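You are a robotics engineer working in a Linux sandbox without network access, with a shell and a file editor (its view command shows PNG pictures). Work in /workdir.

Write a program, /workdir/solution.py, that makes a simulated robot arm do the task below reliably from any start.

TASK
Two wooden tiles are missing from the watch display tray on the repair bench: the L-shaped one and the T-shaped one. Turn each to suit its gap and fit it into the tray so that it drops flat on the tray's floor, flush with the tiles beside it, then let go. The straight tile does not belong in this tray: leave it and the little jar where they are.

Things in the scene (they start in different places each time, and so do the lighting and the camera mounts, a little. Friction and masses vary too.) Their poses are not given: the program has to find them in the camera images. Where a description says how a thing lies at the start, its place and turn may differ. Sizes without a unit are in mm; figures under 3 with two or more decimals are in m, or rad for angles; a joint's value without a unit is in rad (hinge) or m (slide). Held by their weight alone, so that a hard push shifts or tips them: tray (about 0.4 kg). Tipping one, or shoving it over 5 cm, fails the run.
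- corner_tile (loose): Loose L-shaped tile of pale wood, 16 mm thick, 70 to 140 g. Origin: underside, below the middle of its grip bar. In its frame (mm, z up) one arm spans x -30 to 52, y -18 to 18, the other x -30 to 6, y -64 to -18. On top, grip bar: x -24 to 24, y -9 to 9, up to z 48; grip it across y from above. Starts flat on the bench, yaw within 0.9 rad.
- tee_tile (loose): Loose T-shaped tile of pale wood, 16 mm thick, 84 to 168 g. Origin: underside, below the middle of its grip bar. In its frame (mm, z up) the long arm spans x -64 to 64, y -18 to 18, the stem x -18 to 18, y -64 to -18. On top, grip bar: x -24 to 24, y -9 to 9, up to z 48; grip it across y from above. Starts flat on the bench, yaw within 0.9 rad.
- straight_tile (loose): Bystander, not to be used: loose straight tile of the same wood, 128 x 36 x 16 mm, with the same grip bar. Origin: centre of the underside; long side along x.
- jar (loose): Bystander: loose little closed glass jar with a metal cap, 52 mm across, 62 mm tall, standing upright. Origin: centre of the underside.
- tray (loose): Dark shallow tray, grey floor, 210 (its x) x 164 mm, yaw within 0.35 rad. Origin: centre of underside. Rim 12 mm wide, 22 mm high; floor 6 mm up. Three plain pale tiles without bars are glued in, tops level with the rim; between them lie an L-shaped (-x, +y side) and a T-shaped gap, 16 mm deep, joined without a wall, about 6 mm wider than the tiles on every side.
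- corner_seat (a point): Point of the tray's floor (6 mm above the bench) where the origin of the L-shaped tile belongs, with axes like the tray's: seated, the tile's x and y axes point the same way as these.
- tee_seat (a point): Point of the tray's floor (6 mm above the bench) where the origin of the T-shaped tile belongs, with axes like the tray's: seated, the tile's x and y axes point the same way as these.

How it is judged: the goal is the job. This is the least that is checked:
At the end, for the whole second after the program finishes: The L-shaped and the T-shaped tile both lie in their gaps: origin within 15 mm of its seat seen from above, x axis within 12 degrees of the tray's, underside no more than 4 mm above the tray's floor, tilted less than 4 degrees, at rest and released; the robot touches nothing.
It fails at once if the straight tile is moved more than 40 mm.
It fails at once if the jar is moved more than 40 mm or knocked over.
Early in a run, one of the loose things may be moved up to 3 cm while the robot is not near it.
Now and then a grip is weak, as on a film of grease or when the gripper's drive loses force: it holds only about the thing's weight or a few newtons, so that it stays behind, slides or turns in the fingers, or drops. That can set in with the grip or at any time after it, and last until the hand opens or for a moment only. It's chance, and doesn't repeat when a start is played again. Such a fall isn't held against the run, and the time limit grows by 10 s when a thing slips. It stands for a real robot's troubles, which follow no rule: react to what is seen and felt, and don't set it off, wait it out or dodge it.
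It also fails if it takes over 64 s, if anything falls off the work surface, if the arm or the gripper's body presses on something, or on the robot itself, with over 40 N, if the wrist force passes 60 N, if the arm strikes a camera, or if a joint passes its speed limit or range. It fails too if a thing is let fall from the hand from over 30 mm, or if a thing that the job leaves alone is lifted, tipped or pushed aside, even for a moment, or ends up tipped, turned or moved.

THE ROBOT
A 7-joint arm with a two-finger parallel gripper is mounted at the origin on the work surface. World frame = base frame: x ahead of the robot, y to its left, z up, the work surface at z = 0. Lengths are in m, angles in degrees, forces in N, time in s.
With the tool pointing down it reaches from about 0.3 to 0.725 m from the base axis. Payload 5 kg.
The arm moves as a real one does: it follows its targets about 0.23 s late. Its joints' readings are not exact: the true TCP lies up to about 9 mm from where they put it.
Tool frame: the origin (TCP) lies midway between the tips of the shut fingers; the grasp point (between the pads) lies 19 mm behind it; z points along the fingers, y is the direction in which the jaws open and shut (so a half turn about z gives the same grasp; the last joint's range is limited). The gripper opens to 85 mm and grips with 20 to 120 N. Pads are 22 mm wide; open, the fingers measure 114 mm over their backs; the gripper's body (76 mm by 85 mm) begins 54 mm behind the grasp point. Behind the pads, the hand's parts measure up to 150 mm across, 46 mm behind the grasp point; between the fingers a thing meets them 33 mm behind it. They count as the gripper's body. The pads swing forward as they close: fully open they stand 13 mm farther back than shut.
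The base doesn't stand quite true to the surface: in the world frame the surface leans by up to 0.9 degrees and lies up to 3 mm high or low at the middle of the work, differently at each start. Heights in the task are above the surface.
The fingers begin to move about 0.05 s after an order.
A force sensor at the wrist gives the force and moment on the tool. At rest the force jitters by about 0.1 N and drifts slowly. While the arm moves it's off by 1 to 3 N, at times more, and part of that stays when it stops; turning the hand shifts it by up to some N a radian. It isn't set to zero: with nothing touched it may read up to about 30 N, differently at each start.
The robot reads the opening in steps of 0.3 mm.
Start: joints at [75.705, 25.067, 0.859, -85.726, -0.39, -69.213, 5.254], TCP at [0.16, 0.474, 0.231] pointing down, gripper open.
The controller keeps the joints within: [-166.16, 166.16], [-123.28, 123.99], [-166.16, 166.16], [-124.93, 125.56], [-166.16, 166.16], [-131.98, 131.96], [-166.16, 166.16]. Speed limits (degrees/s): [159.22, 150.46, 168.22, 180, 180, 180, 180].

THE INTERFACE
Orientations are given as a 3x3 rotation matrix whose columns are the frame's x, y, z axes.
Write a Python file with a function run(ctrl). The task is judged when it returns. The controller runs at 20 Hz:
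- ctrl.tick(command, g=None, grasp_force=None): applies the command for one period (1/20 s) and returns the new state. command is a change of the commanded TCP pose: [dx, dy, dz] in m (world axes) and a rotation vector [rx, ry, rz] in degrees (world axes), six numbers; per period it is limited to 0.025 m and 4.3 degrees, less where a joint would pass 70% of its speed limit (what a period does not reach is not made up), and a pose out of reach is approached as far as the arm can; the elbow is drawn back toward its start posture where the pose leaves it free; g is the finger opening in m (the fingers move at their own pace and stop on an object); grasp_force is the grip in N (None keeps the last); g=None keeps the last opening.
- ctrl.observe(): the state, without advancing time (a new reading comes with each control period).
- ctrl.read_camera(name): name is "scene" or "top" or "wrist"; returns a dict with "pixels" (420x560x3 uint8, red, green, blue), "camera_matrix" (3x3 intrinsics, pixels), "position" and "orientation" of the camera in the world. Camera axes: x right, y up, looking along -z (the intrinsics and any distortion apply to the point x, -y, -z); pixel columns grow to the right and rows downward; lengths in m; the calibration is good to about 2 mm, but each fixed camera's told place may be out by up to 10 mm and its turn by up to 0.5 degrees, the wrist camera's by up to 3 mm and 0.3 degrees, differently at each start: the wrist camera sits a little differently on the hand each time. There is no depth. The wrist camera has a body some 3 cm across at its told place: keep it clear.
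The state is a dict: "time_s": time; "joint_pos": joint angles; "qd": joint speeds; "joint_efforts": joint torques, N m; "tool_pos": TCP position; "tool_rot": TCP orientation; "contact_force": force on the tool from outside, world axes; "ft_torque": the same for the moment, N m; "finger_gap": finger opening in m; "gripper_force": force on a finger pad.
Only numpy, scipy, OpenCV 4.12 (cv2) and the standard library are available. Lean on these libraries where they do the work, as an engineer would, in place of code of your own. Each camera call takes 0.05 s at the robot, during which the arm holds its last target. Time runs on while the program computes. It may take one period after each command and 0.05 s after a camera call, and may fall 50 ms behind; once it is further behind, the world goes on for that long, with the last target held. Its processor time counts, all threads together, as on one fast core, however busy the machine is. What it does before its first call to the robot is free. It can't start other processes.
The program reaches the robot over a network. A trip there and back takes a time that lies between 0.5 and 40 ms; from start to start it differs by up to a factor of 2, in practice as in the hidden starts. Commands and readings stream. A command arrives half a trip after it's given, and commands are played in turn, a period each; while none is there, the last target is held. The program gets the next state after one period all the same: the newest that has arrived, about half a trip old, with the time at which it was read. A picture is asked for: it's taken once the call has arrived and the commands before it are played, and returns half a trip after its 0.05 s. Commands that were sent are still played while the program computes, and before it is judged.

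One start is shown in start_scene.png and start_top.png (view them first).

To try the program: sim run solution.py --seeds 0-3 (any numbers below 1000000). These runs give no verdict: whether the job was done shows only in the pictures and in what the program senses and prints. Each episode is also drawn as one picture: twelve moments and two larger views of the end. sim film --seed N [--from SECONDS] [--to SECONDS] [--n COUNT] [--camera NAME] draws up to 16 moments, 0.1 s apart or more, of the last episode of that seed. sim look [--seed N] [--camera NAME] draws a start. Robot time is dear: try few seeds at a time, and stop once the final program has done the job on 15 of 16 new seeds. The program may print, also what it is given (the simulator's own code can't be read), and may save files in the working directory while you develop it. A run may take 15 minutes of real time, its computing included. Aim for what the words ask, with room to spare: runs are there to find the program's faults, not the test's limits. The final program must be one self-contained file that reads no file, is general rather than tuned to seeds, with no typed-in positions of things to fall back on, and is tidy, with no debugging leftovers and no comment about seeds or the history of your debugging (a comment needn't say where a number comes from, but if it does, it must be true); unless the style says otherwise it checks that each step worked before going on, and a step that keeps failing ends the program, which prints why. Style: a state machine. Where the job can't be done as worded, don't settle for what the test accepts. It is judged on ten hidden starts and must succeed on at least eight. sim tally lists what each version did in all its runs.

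View /workdir/start_scene.png

View /workdir/start_top.png

```bash
cd /workdir; ls -la; sim --help; sim run --help; sim look --help; nproc; python3 -c "import cv2,scipy,numpy;print(cv2.__version__,scipy.__version__,numpy.__version__)"; pip list 2>/dev/null
```

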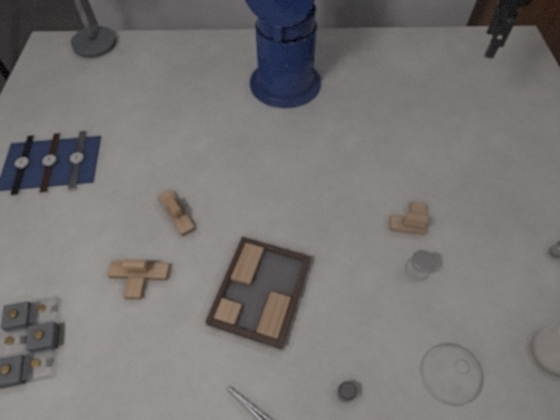

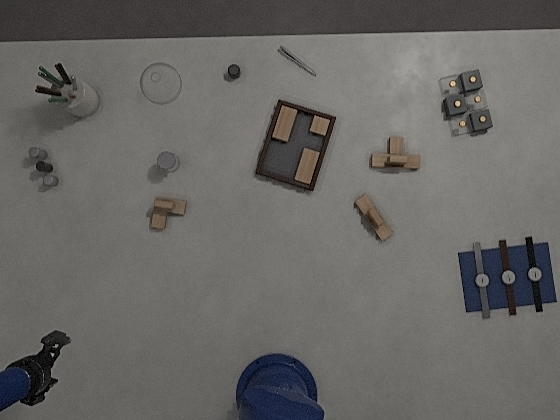

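```text
total 576
drwxr-xr-x  3 agent agent   4096 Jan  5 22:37 .
drwxr-xr-x 23 root  root    4096 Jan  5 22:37 ..
drwxr-xr-x  2 agent agent   4096 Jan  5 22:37 pics
-rw-r--r--  1 agent agent 265360 Jan  1  1970 start_scene.png
-rw-r--r--  1 agent agent 310596 Jan  1  1970 start_top.png
usage: sim [-h] {run,look,film,tally} ...

positional arguments:
  {run,look,film,tally}

options:
  -h, --help            show this help message and exit
usage: sim run [-h] [--seeds SEEDS] [--film] program

positional arguments:
  program

options:
  -h, --help     show this help message and exit
  --seeds SEEDS
  --film
usage: sim look [-h] [--seed SEED] [--camera CAMERA]

options:
  -h, --help       show this help message and exit
  --seed SEED
  --camera CAMERA
4
4.12.0 1.16.1 2.3.5
```

```bash
cd /workdir; for s in 0 1 2 3 4 5 6 7; do sim look --seed $s --camera top; done; sim look --seed 0 --camera wrist; sim look --seed 0; ls pics
```

```text
picture: /workdir/pics/look_1.png
picture: /workdir/pics/look_2.png
picture: /workdir/pics/look_3.png
picture: /workdir/pics/look_4.png
picture: /workdir/pics/look_5.png
picture: /workdir/pics/look_6.png
picture: /workdir/pics/look_7.png
picture: /workdir/pics/look_8.png
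picture: /workdir/pics/look_9.png
picture: /workdir/pics/look_10.png
look_1.png
look_10.png
look_2.png
look_3.png
look_4.png
look_5.png
look_6.png
look_7.png
look_8.png
look_9.png
```

```bash
cd /workdir; python3 -c "
import cv2,numpy as np
im=[cv2.imread(f'pics/look_{i}.png') for i in range(1,11)]
print([i.shape for i in im])
im=[cv2.resize(i,(560,420)) for i in im]
cv2.imwrite('m.png',np.vstack([np.hstack(im[i:i+3]) for i in (0,3,6)]))"
```

View /workdir/m.png

```text
[(420, 560, 3), (420, 560, 3), (420, 560, 3), (420, 560, 3), (420, 560, 3), (420, 560, 3), (420, 560, 3), (420, 560, 3), (420, 560, 3), (420, 560, 3)]
```

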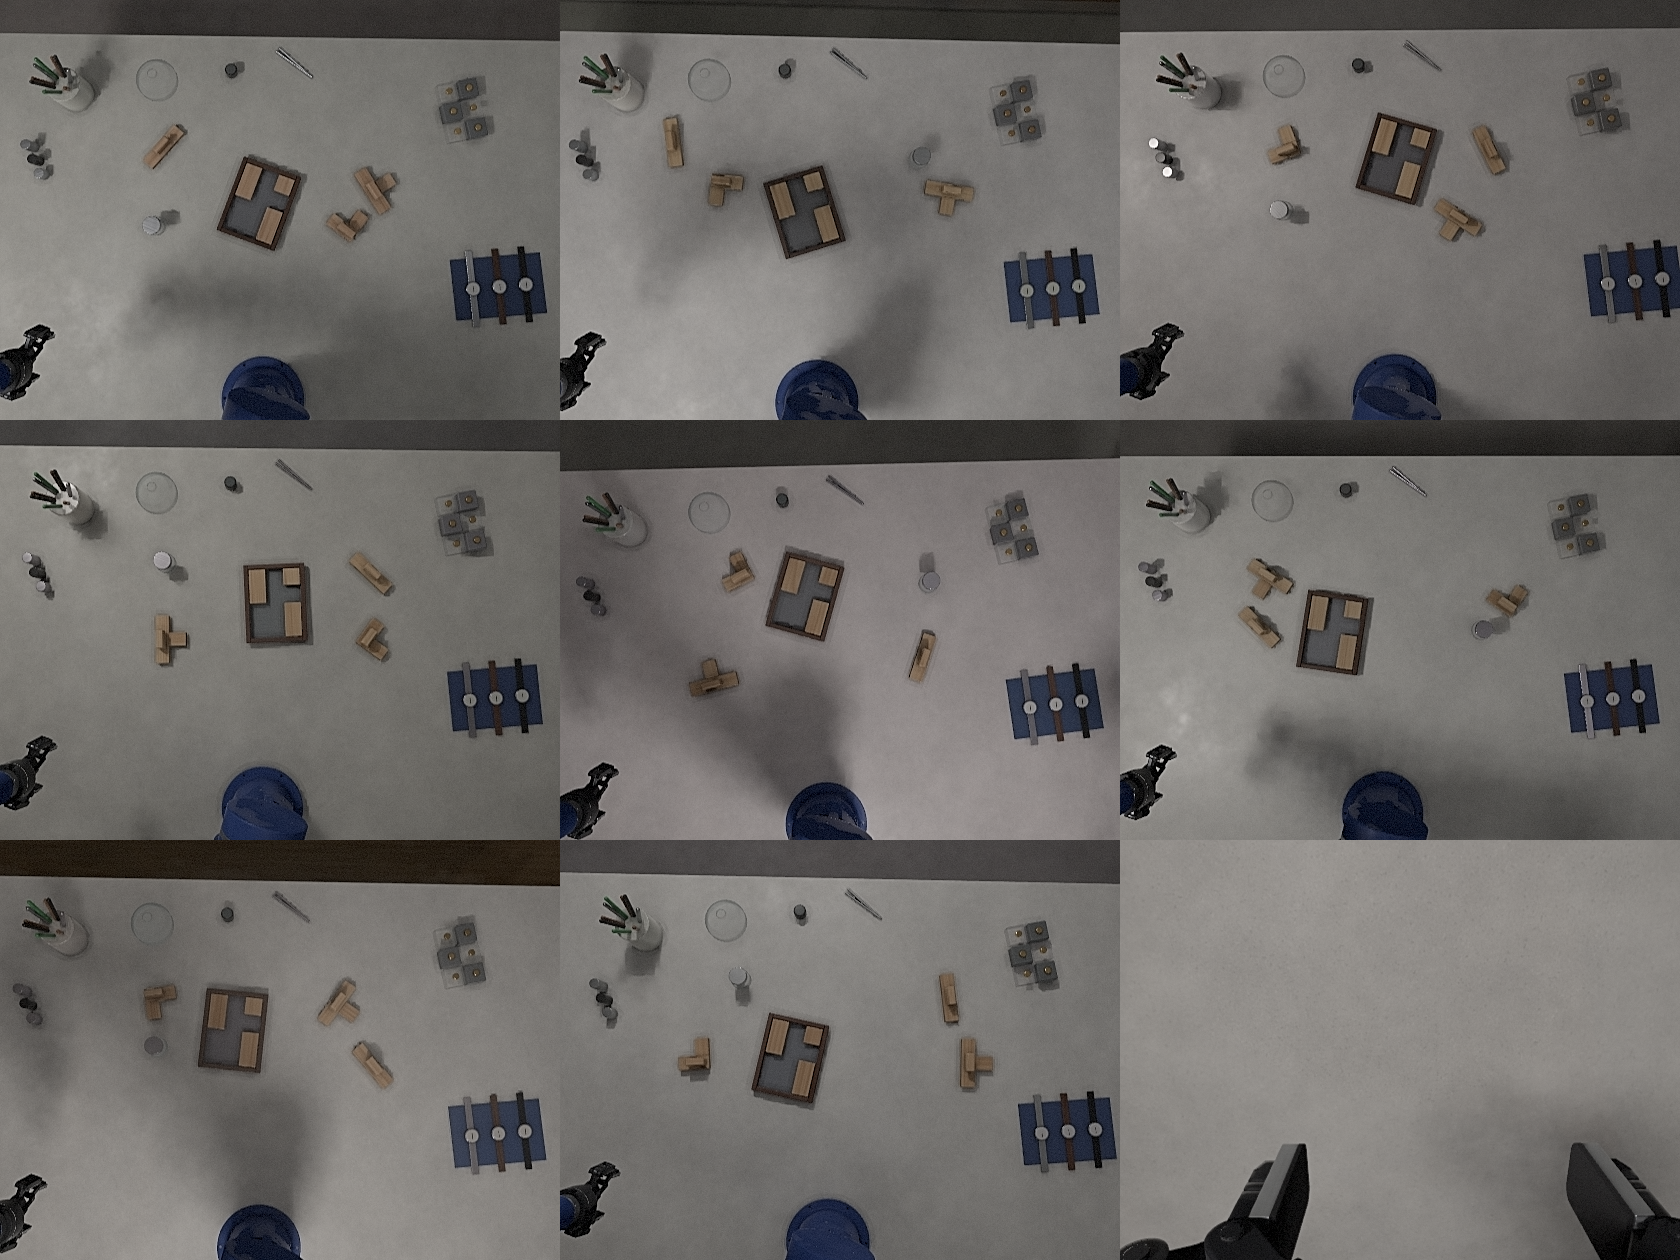

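```bash
cd /workdir; mkdir -p d; cat > probe.py <<'E'
import numpy as np, pickle
from scipy.spatial.transform import Rotation as Ro
np.set_printoptions(precision=4,suppress=True)
def run(ctrl):
    s=ctrl.observe(); print(s)
    out=[]
    for n in ('top','scene','wrist'):
        c=ctrl.read_camera(n); out.append((n,c,ctrl.observe()))
        print(n,{k:v for k,v in c.items() if k!='pixels'})
    R=np.array(s['tool_rot']);p=np.array(s['tool_pos'])
    print('cam in tool',R.T@(c['position']-p),R.T@c['orientation'])
    pickle.dump(out,open('d/p0.pkl','wb'))
E
sim run probe.py --seeds 0
```

```text
seed 0: ran (1.46 s)
  peaks (forces smoothed over 0.04 s; joint_speed as a share of its limit): {'wrist_N': 0.03, 'joint_speed': 0.0}
  printed:
    {'time_s': 0.0, 'joint_pos': array([ 75.7048,  25.1039,   0.8645, -85.7606,  -0.3849, -69.2131,
             5.2542]), 'qd': array([-0.1781, -0.0792, -0.1591, -0.0307,  0.0762,  0.3417,  0.0199]), 'joint_efforts': array([ -0.009 , -72.041 ,  -3.5502,  18.7097,  -1.091 ,  -0.073 ,
             0.0055]), 'tool_pos': array([0.1594, 0.4735, 0.2308]), 'tool_rot': array([[ 0.319 ,  0.9478, -0.0004],
           [ 0.9478, -0.319 , -0.0012],
           [-0.0013, -0.    , -1.    ]]), 'contact_force': array([  5.2857,  10.2856, -17.2365]), 'ft_torque': array([ 0.2614, -0.3229, -0.1153]), 'gripper_force': 0.0, 'finger_gap': 0.085374}
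    top {'camera_matrix': array([[494.5864,   0.    , 276.4809],
           [  0.    , 494.5864, 204.8696],
           [  0.    ,   0.    ,   1.    ]]), 'position': array([ 0.4181, -0.0423,  1.3355]), 'orientation': array([[ 0.0083,  0.9976, -0.0681],
           [-0.9999,  0.0076, -0.0099],
           [-0.0093,  0.0681,  0.9976]])}
    scene {'camera_matrix': array([[413.5798,   0.    , 279.0971],
           [  0.    , 413.5798, 213.9969],
           [  0.    ,   0.    ,   1.    ]]), 'position': array([ 1.0088, -0.046 ,  0.8541]), 'orientation': array([[-0.0026, -0.8459,  0.5333],
           [ 0.9999, -0.0112, -0.0129],
           [ 0.0169,  0.5332,  0.8458]])}
    wrist {'camera_matrix': array([[454.8002,   0.    , 280.4141],
           [  0.    , 454.8002, 207.7631],
           [  0.    ,   0.    ,   1.    ]]), 'position': array([0.1751, 0.5566, 0.3722]), 'orientation': array([[ 0.9478,  0.3021,  0.1024],
           [-0.319 ,  0.896 ,  0.3089],
           [ 0.0016, -0.3254,  0.9456]])}
    cam in tool [ 0.0835 -0.0116 -0.1415] [[ 0.      0.946   0.3242]
     [ 1.      0.0005 -0.0015]
     [-0.0016  0.3242 -0.946 ]]
1 run
```

```bash
cd /workdir; cat > v1.py <<'E'
import cv2,numpy as np
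rows=[]
for i in (1,2,5,7):
    im=cv2.imread(f'pics/look_{i}.png')[100:290,120:440]
    f=cv2.GaussianBlur(im.astype(np.float32),(0,0),0.8)+4
    ch=np.log(f[...,2]/f[...,0]); ch-=np.median(ch)
    c2=np.log(f[...,1]/f[...,0]); c2-=np.median(c2)
    g=lambda a:cv2.cvtColor(np.clip(a*300+50,0,255).astype(np.uint8),cv2.COLOR_GRAY2BGR)
    rows.append(cv2.resize(np.hstack([im,g(ch),g(c2*2)]),None,fx=2,fy=2,interpolation=cv2.INTER_NEAREST))
cv2.imwrite('m.png',np.vstack(rows))
import pickle
c=pickle.load(open('d/p0.pkl','rb'))[0][1]
for u,v in ((259,203),(376,190),(350,222)):
    d=c['orientation']@(np.linalg.solve(c['camera_matrix'],[u,v,1])*[1,-1,-1]);print(c['position']+d*(0.02-c['position'][2])/d[2])
E
python3 v1.py
```

View /workdir/m.png

```text
[0.51246842 0.01734761 0.02      ]
[ 0.54959138 -0.29438138  0.02      ]
[ 0.4637088  -0.22498679  0.02      ]
```

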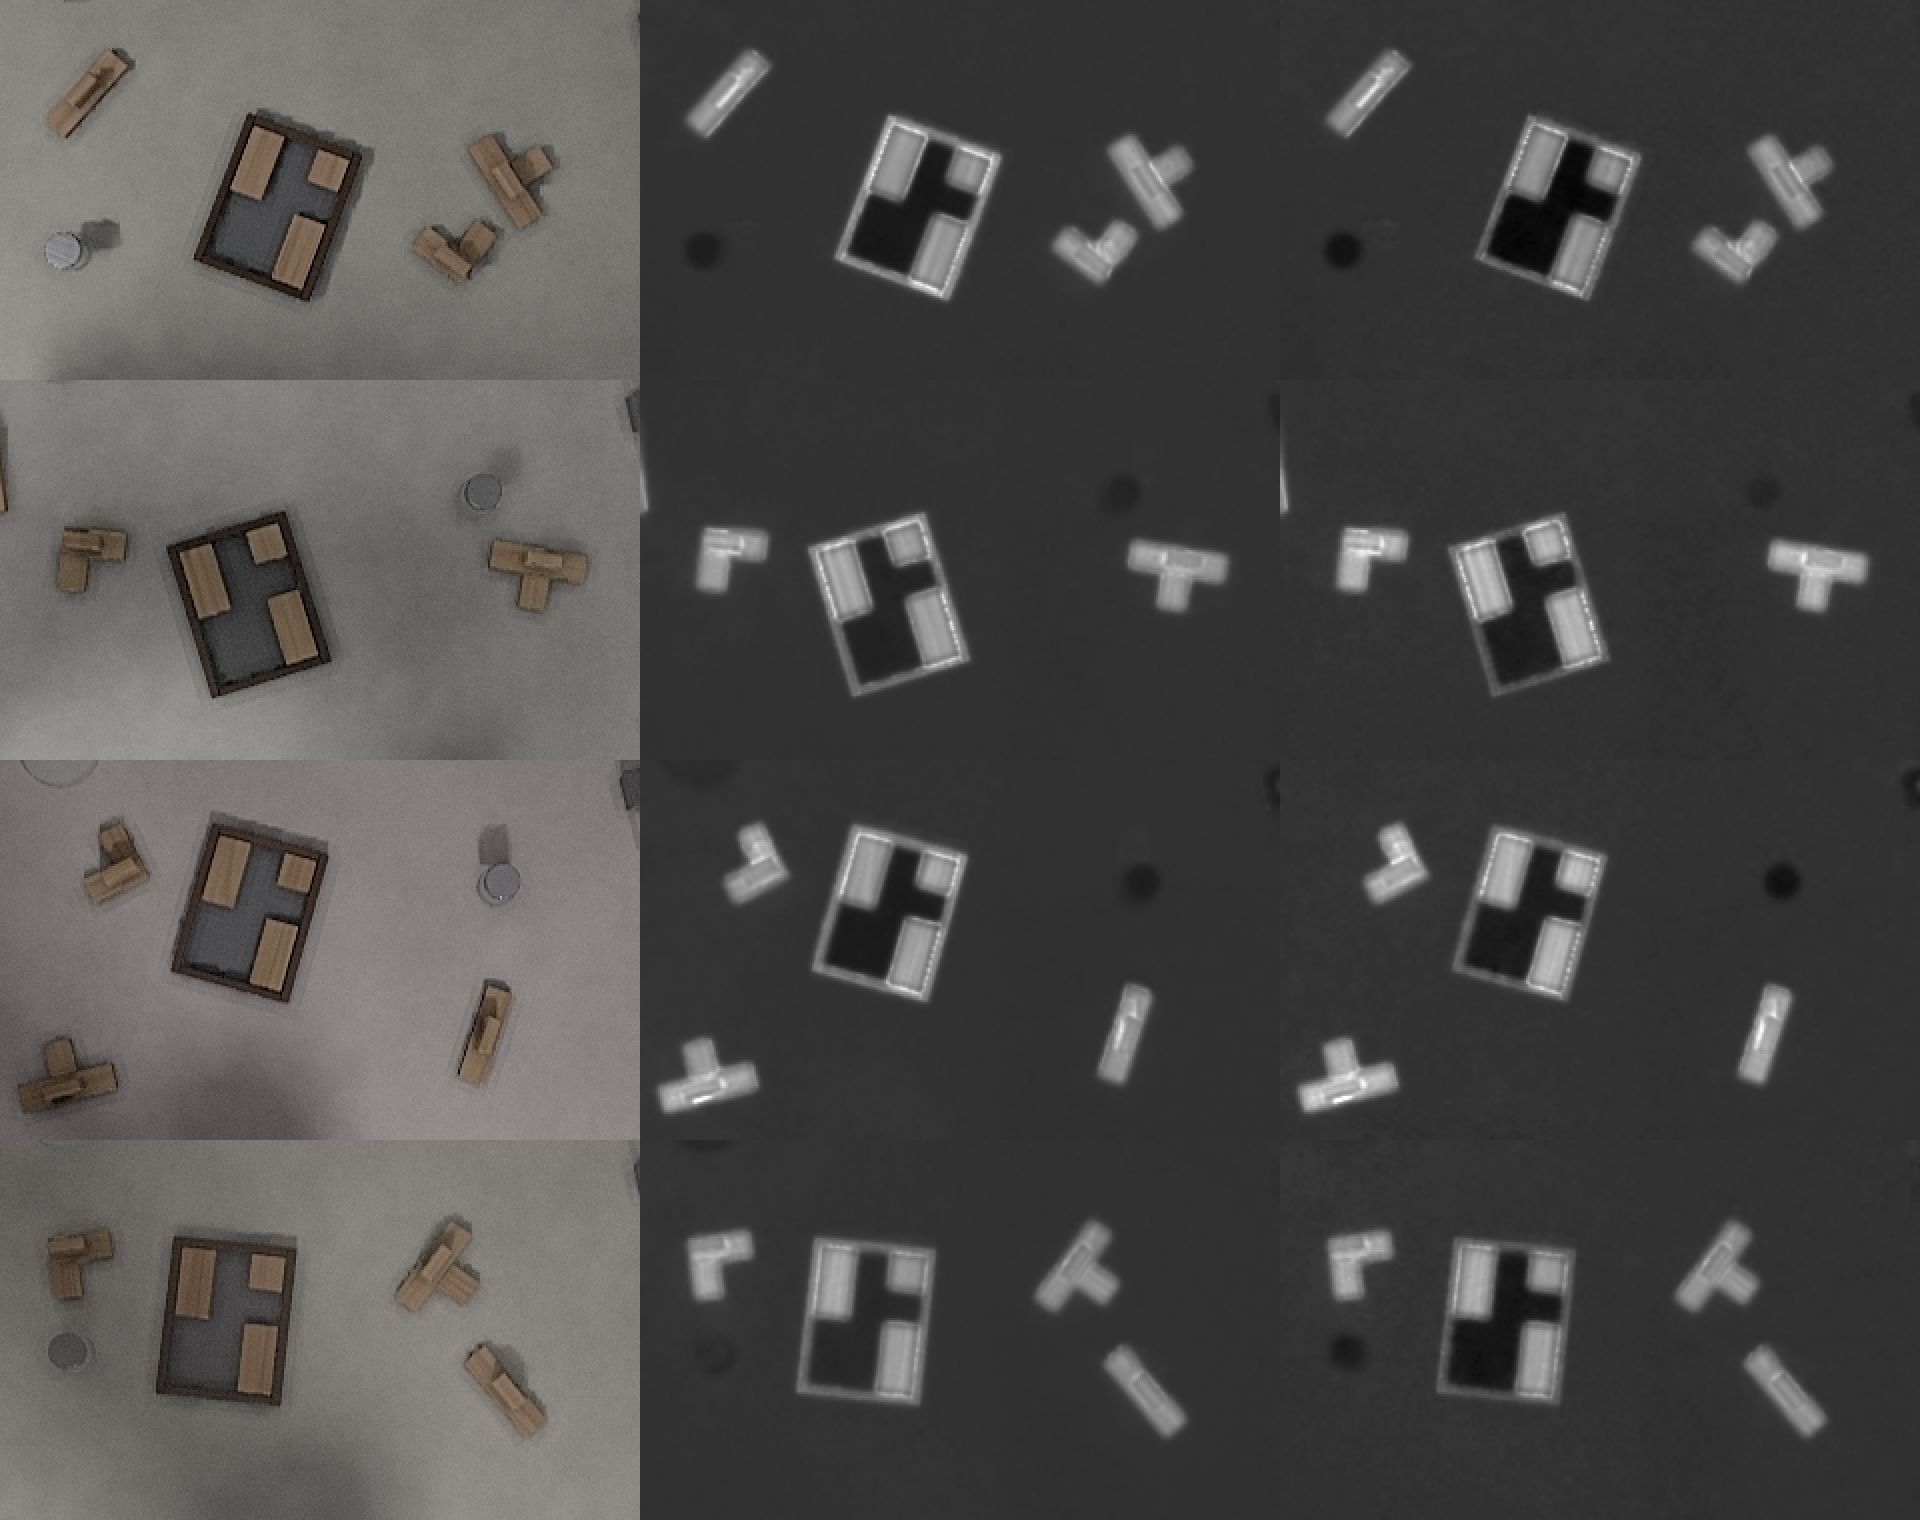

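```bash
cd /workdir; cat > probe.py <<'E'
import numpy as np, pickle, cv2
from scipy.spatial.transform import Rotation as Ro
np.set_printoptions(precision=4,suppress=True,linewidth=150)
def down(y): return Ro.from_euler('z',y,degrees=True).as_matrix()@np.diag([1.,-1,-1])
def proj(c,P):
    q=((P-c['position'])@c['orientation'])*[1,-1,-1]; q=q@c['camera_matrix'].T; return q[...,:2]/q[...,2:]
def find(c,rects,yaws):
    f=cv2.GaussianBlur(c['pixels'].astype(np.float32),(0,0),0.8)+4
    ch=np.log(f[...,0]/f[...,2]); ch-=np.median(ch)
    X,Y=np.meshgrid(np.arange(.25,.8,.003),np.arange(-.55,.55,.003),indexing='ij')
    uv=proj(c,np.dstack([X,Y,X*0+.012])).astype(np.float32)
    m=np.clip((cv2.remap(ch,uv,None,1)-.2)*8,-1,1)
    best=(-1e9,)
    g=np.arange(-30,31)*3.;a,b=np.meshgrid(g,g,indexing='ij')
    for y in yaws:
        cs,sn=np.cos(np.radians(y)),np.sin(np.radians(y));u=cs*a+sn*b;v=-sn*a+cs*b
        t=np.zeros(a.shape,np.float32)
        for r in rects: t[(u>r[0])&(u<=r[1])&(v>r[2])&(v<=r[3])]=1
        t=2*t-cv2.dilate(t,np.ones((9,9)))
        s=cv2.filter2D(m,-1,t);i=np.unravel_index(s.argmax(),s.shape)
        best=max(best,(s[i]/abs(t).sum(),X[i],Y[i],y))
    return best
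def run(ctrl):
    s=ctrl.observe(); out=[]; log=[]
    st={'p':s['tool_pos'].copy(),'R':s['tool_rot'].copy()}
    def tick(d,**k):
        s=ctrl.tick(d,**k); log.append((s,st['p'].copy())); return s
    def move(p,y,T,w=10,**k):
        n=int(T*20); dp=np.array(p)-st['p']; dr=Ro.from_matrix(down(y)@st['R'].T).as_rotvec(degrees=True)
        for f in np.diff(.5-.5*np.cos(np.linspace(0,np.pi,n+1))):
            st['p']=st['p']+dp*f; tick(np.r_[dp*f,dr*f],**k)
        st['R']=down(y)
        for i in range(w): s=tick(np.zeros(6))
        print(round(s['time_s'],2),s['tool_pos']-p,Ro.from_matrix(s['tool_rot']@down(y).T).as_rotvec(degrees=True),y,s['joint_pos'].round(1),s['contact_force'],s['ft_torque'],s['finger_gap'],s['gripper_force'])
    def snap(n='wrist'):
        c=ctrl.read_camera(n); out.append((n,c,ctrl.observe())); return c
    c=snap('top')
    T=find(c,[(-64,64,-18,18),(-18,18,-64,-18)],range(-180,180,5)); L=find(c,[(-30,52,-18,18),(-30,6,-64,-18)],range(-180,180,5));print(T,L)
    move([.49,.017,.15],-18,2.2,g=.05);snap()
    move([.49,.017,.08],-18,.7);snap()
    for t in (T,L):
        move([t[1],t[2],.12],t[3],2);snap()
        move([t[1],t[2],.07],t[3],.6);snap()
        move([t[1],t[2],.028],t[3],.8);snap()
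        move([t[1],t[2],.028],t[3],.5,g=0,grasp_force=60);snap()
        move([t[1],t[2],.07],t[3],.6);snap()
        if t is T:
            move([.534,.01,.07],-18,1.5);snap();snap('top');snap('scene')
            move([t[1],t[2],.07],t[3],1.5)
        move([t[1],t[2],.029],t[3],.8)
        move([t[1],t[2],.029],t[3],.2,g=.05)
        move([t[1],t[2],.12],t[3],.8)
    pickle.dump((out,log),open('d/p1.pkl','wb'))
E
sim run probe.py --seeds 0; python3 -c "
import pickle,cv2,numpy as np
o,l=pickle.load(open('d/p1.pkl','rb'))
im=[c['pixels'][...,::-1] for n,c,s in o[1:]];im+=[im[0]*0]*(-len(im)%4)
cv2.imwrite('m.png',np.vstack([np.hstack(im[i:i+4]) for i in range(0,len(im),4)]))"
```

View /workdir/m.png

```text
seed 0: ran (31.17 s, 0.53 s of it while the program computed)
  peaks (forces smoothed over 0.04 s; joint_speed as a share of its limit): {'wrist_N': 19.11, 'joint_speed': 0.38}
  printed:
    (np.float32(0.7697721), np.float64(0.5500000000000003), np.float64(-0.2859999999999998), 30) (np.float32(0.7981239), np.float64(0.4450000000000002), np.float64(-0.21399999999999975), 55)
    3.28 [ 0.0003  0.0011 -0.    ] [-0.0369 -0.0615  0.0586] -18 [ 17.5  34.5 -15.9 -89.2  10.5 -57.8  16.6] [  5.797    9.2445 -17.1956] [ 0.1737 -0.1243 -0.    ] 0.049941 0.0
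    4.53 [-0.0001  0.0002  0.0002] [-0.0477  0.0122  0.0022] -18 [ 13.6  38.4  -9.9 -94.8   8.3 -47.5  18.2] [  5.9534   9.5626 -17.6028] [ 0.1761 -0.1213 -0.0111] 0.049941 0.0
    7.09 [0.0006 0.0008 0.0007] [ 0.0221 -0.1284  0.045 ] 30 [-28.6  44.4   9.6 -70.8  -7.3 -65.3 -48.7] [  5.461   10.3449 -17.2979] [ 0.1659 -0.2403 -0.09  ] 0.049941 0.0
    8.24 [0.0005 0.0001 0.0016] [ 0.0012 -0.1249 -0.055 ] 30 [-27.9  48.    8.1 -72.9  -6.9 -59.4 -48.9] [  5.7396  10.1394 -16.9078] [ 0.1593 -0.2438 -0.0794] 0.049941 0.0
    9.59 [0.0002 0.0001 0.001 ] [ 0.0009 -0.0813 -0.0006] 30 [-27.4  51.5   7.2 -74.1  -6.8 -54.7 -49. ] [  5.9622  10.0079 -17.107 ] [ 0.1572 -0.2489 -0.0892] 0.049941 0.0
    10.64 [-0.0006  0.0002  0.0006] [-0.0176 -0.0044 -0.0048] 30 [-27.3  51.6   6.9 -74.1  -6.6 -54.7 -49.1] [ 7.6684  8.9669 -8.9067] [-0.2529 -0.6989 -0.0617] 0.017019 59.094359278678894
    11.8 [0.     0.0006 0.0001] [-0.0051 -0.0221  0.0327] 30 [-27.2  48.4   7.  -72.5  -6.  -59.4 -49.5] [  6.1088  10.1972 -18.4076] [ 0.1737 -0.2508 -0.066 ] 0.017019 58.342443108558655
    13.85 [-0.0002 -0.0012  0.0013] [-0.0966 -0.0572 -0.148 ] -18 [  9.5  42.4  -6.3 -87.6   5.4 -50.3  19.6] [  5.8797   9.1464 -18.4447] [ 0.1687 -0.1126  0.001 ] 0.017019 58.39531660079956
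    16.01 [0.0011 0.0009 0.0009] [ 0.0172 -0.2028  0.0754] 30 [-29.3  47.5  10.6 -74.   -9.  -59.1 -47.5] [  5.6829  10.3462 -18.3863] [ 0.174  -0.2443 -0.0613] 0.017019 58.348517417907715
    17.31 [-0.      0.0004  0.0009] [ 0.0322 -0.0584  0.0016] 30 [-28.2  51.2   8.5 -74.6  -8.  -54.8 -48.2] [  5.5534   9.9884 -18.5479] [ 0.1604 -0.242  -0.0675] 0.017019 58.38171422481537
    18.01 [-0.0006  0.0007  0.    ] [0.0694 0.0171 0.0085] 30 [-27.9  51.3   7.9 -74.5  -7.5 -54.8 -48.5] [  5.7165  10.0174 -16.9583] [ 0.1637 -0.2593 -0.0951] 0.049941 0.0
    19.31 [-0.0001  0.0008 -0.0009] [0.0825 0.0218 0.024 ] 30 [-27.9  44.9   8.3 -70.3  -6.4 -65.4 -49.3] [  5.8029  10.0824 -17.2989] [ 0.1629 -0.2437 -0.0936] 0.049941 0.0
    21.81 [-0.0001  0.0003  0.0009] [ 0.0482 -0.0548 -0.0175] 55 [-23.8  30.7   4.4 -97.3  -2.7 -52.1 -73.3] [  5.6322  10.4195 -17.3578] [ 0.2152 -0.3049 -0.1155] 0.049941 0.0
    22.96 [0.0002 0.0003 0.0015] [ 0.0302 -0.106  -0.0022] 55 [-22.3  35.7   2.2 -99.1  -1.8 -45.1 -74.2] [  5.1256  10.7359 -17.1307] [ 0.2117 -0.3062 -0.1111] 0.049941 0.0
    24.31 [-0.0002  0.0004  0.0008] [ 0.0611 -0.0311 -0.0023] 55 [-21.3  40.4   0.8 -99.9  -0.7 -39.6 -75.1] [  5.4966  10.1797 -17.2366] [ 0.1979 -0.3066 -0.1111] 0.049941 0.0
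    25.36 [-0.0014  0.0006  0.0002] [0.0678 0.0527 0.0004] 55 [-20.8  40.7   0.1 -99.8   0.  -39.6 -75.7] [ 2.2745 12.5024 -0.7558] [ 0.5593  0.0245 -0.0543] 0.017019 58.969666957855225
    26.52 [0.     0.0004 0.    ] [ 0.0683 -0.0184 -0.0045] 55 [-20.4  36.6  -0.5 -98.1   0.5 -45.3 -76.1] [  5.2755  10.4398 -18.505 ] [ 0.1771 -0.2876 -0.127 ] 0.017019 57.978320717811584
    27.87 [0.0004 0.0002 0.0011] [ 0.0395 -0.0892 -0.002 ] 55 [-20.2  40.8  -0.8 -99.2   0.9 -40.  -76.4] [  5.2777  10.1324 -18.1709] [ 0.1991 -0.2879 -0.1191] 0.017019 57.98259079456329
    28.57 [-0.0004  0.0005  0.0003] [ 0.076   0.0053 -0.0037] 55 [-20.1  40.9  -0.9 -99.2   1.1 -40.  -76.6] [  5.5346  10.2627 -17.0414] [ 0.2102 -0.3046 -0.1106] 0.049941 0.0
    29.87 [-0.0004  0.0007 -0.0008] [ 0.1226  0.0442 -0.0241] 55 [-19.9  32.4  -1.2 -95.4   0.9 -52.3 -76.5] [  5.4888  10.4275 -17.2656] [ 0.2059 -0.2955 -0.1215] 0.049941 0.0
seed 0 drawn, picture: /workdir/pics/film_2_0.png
1 run
```

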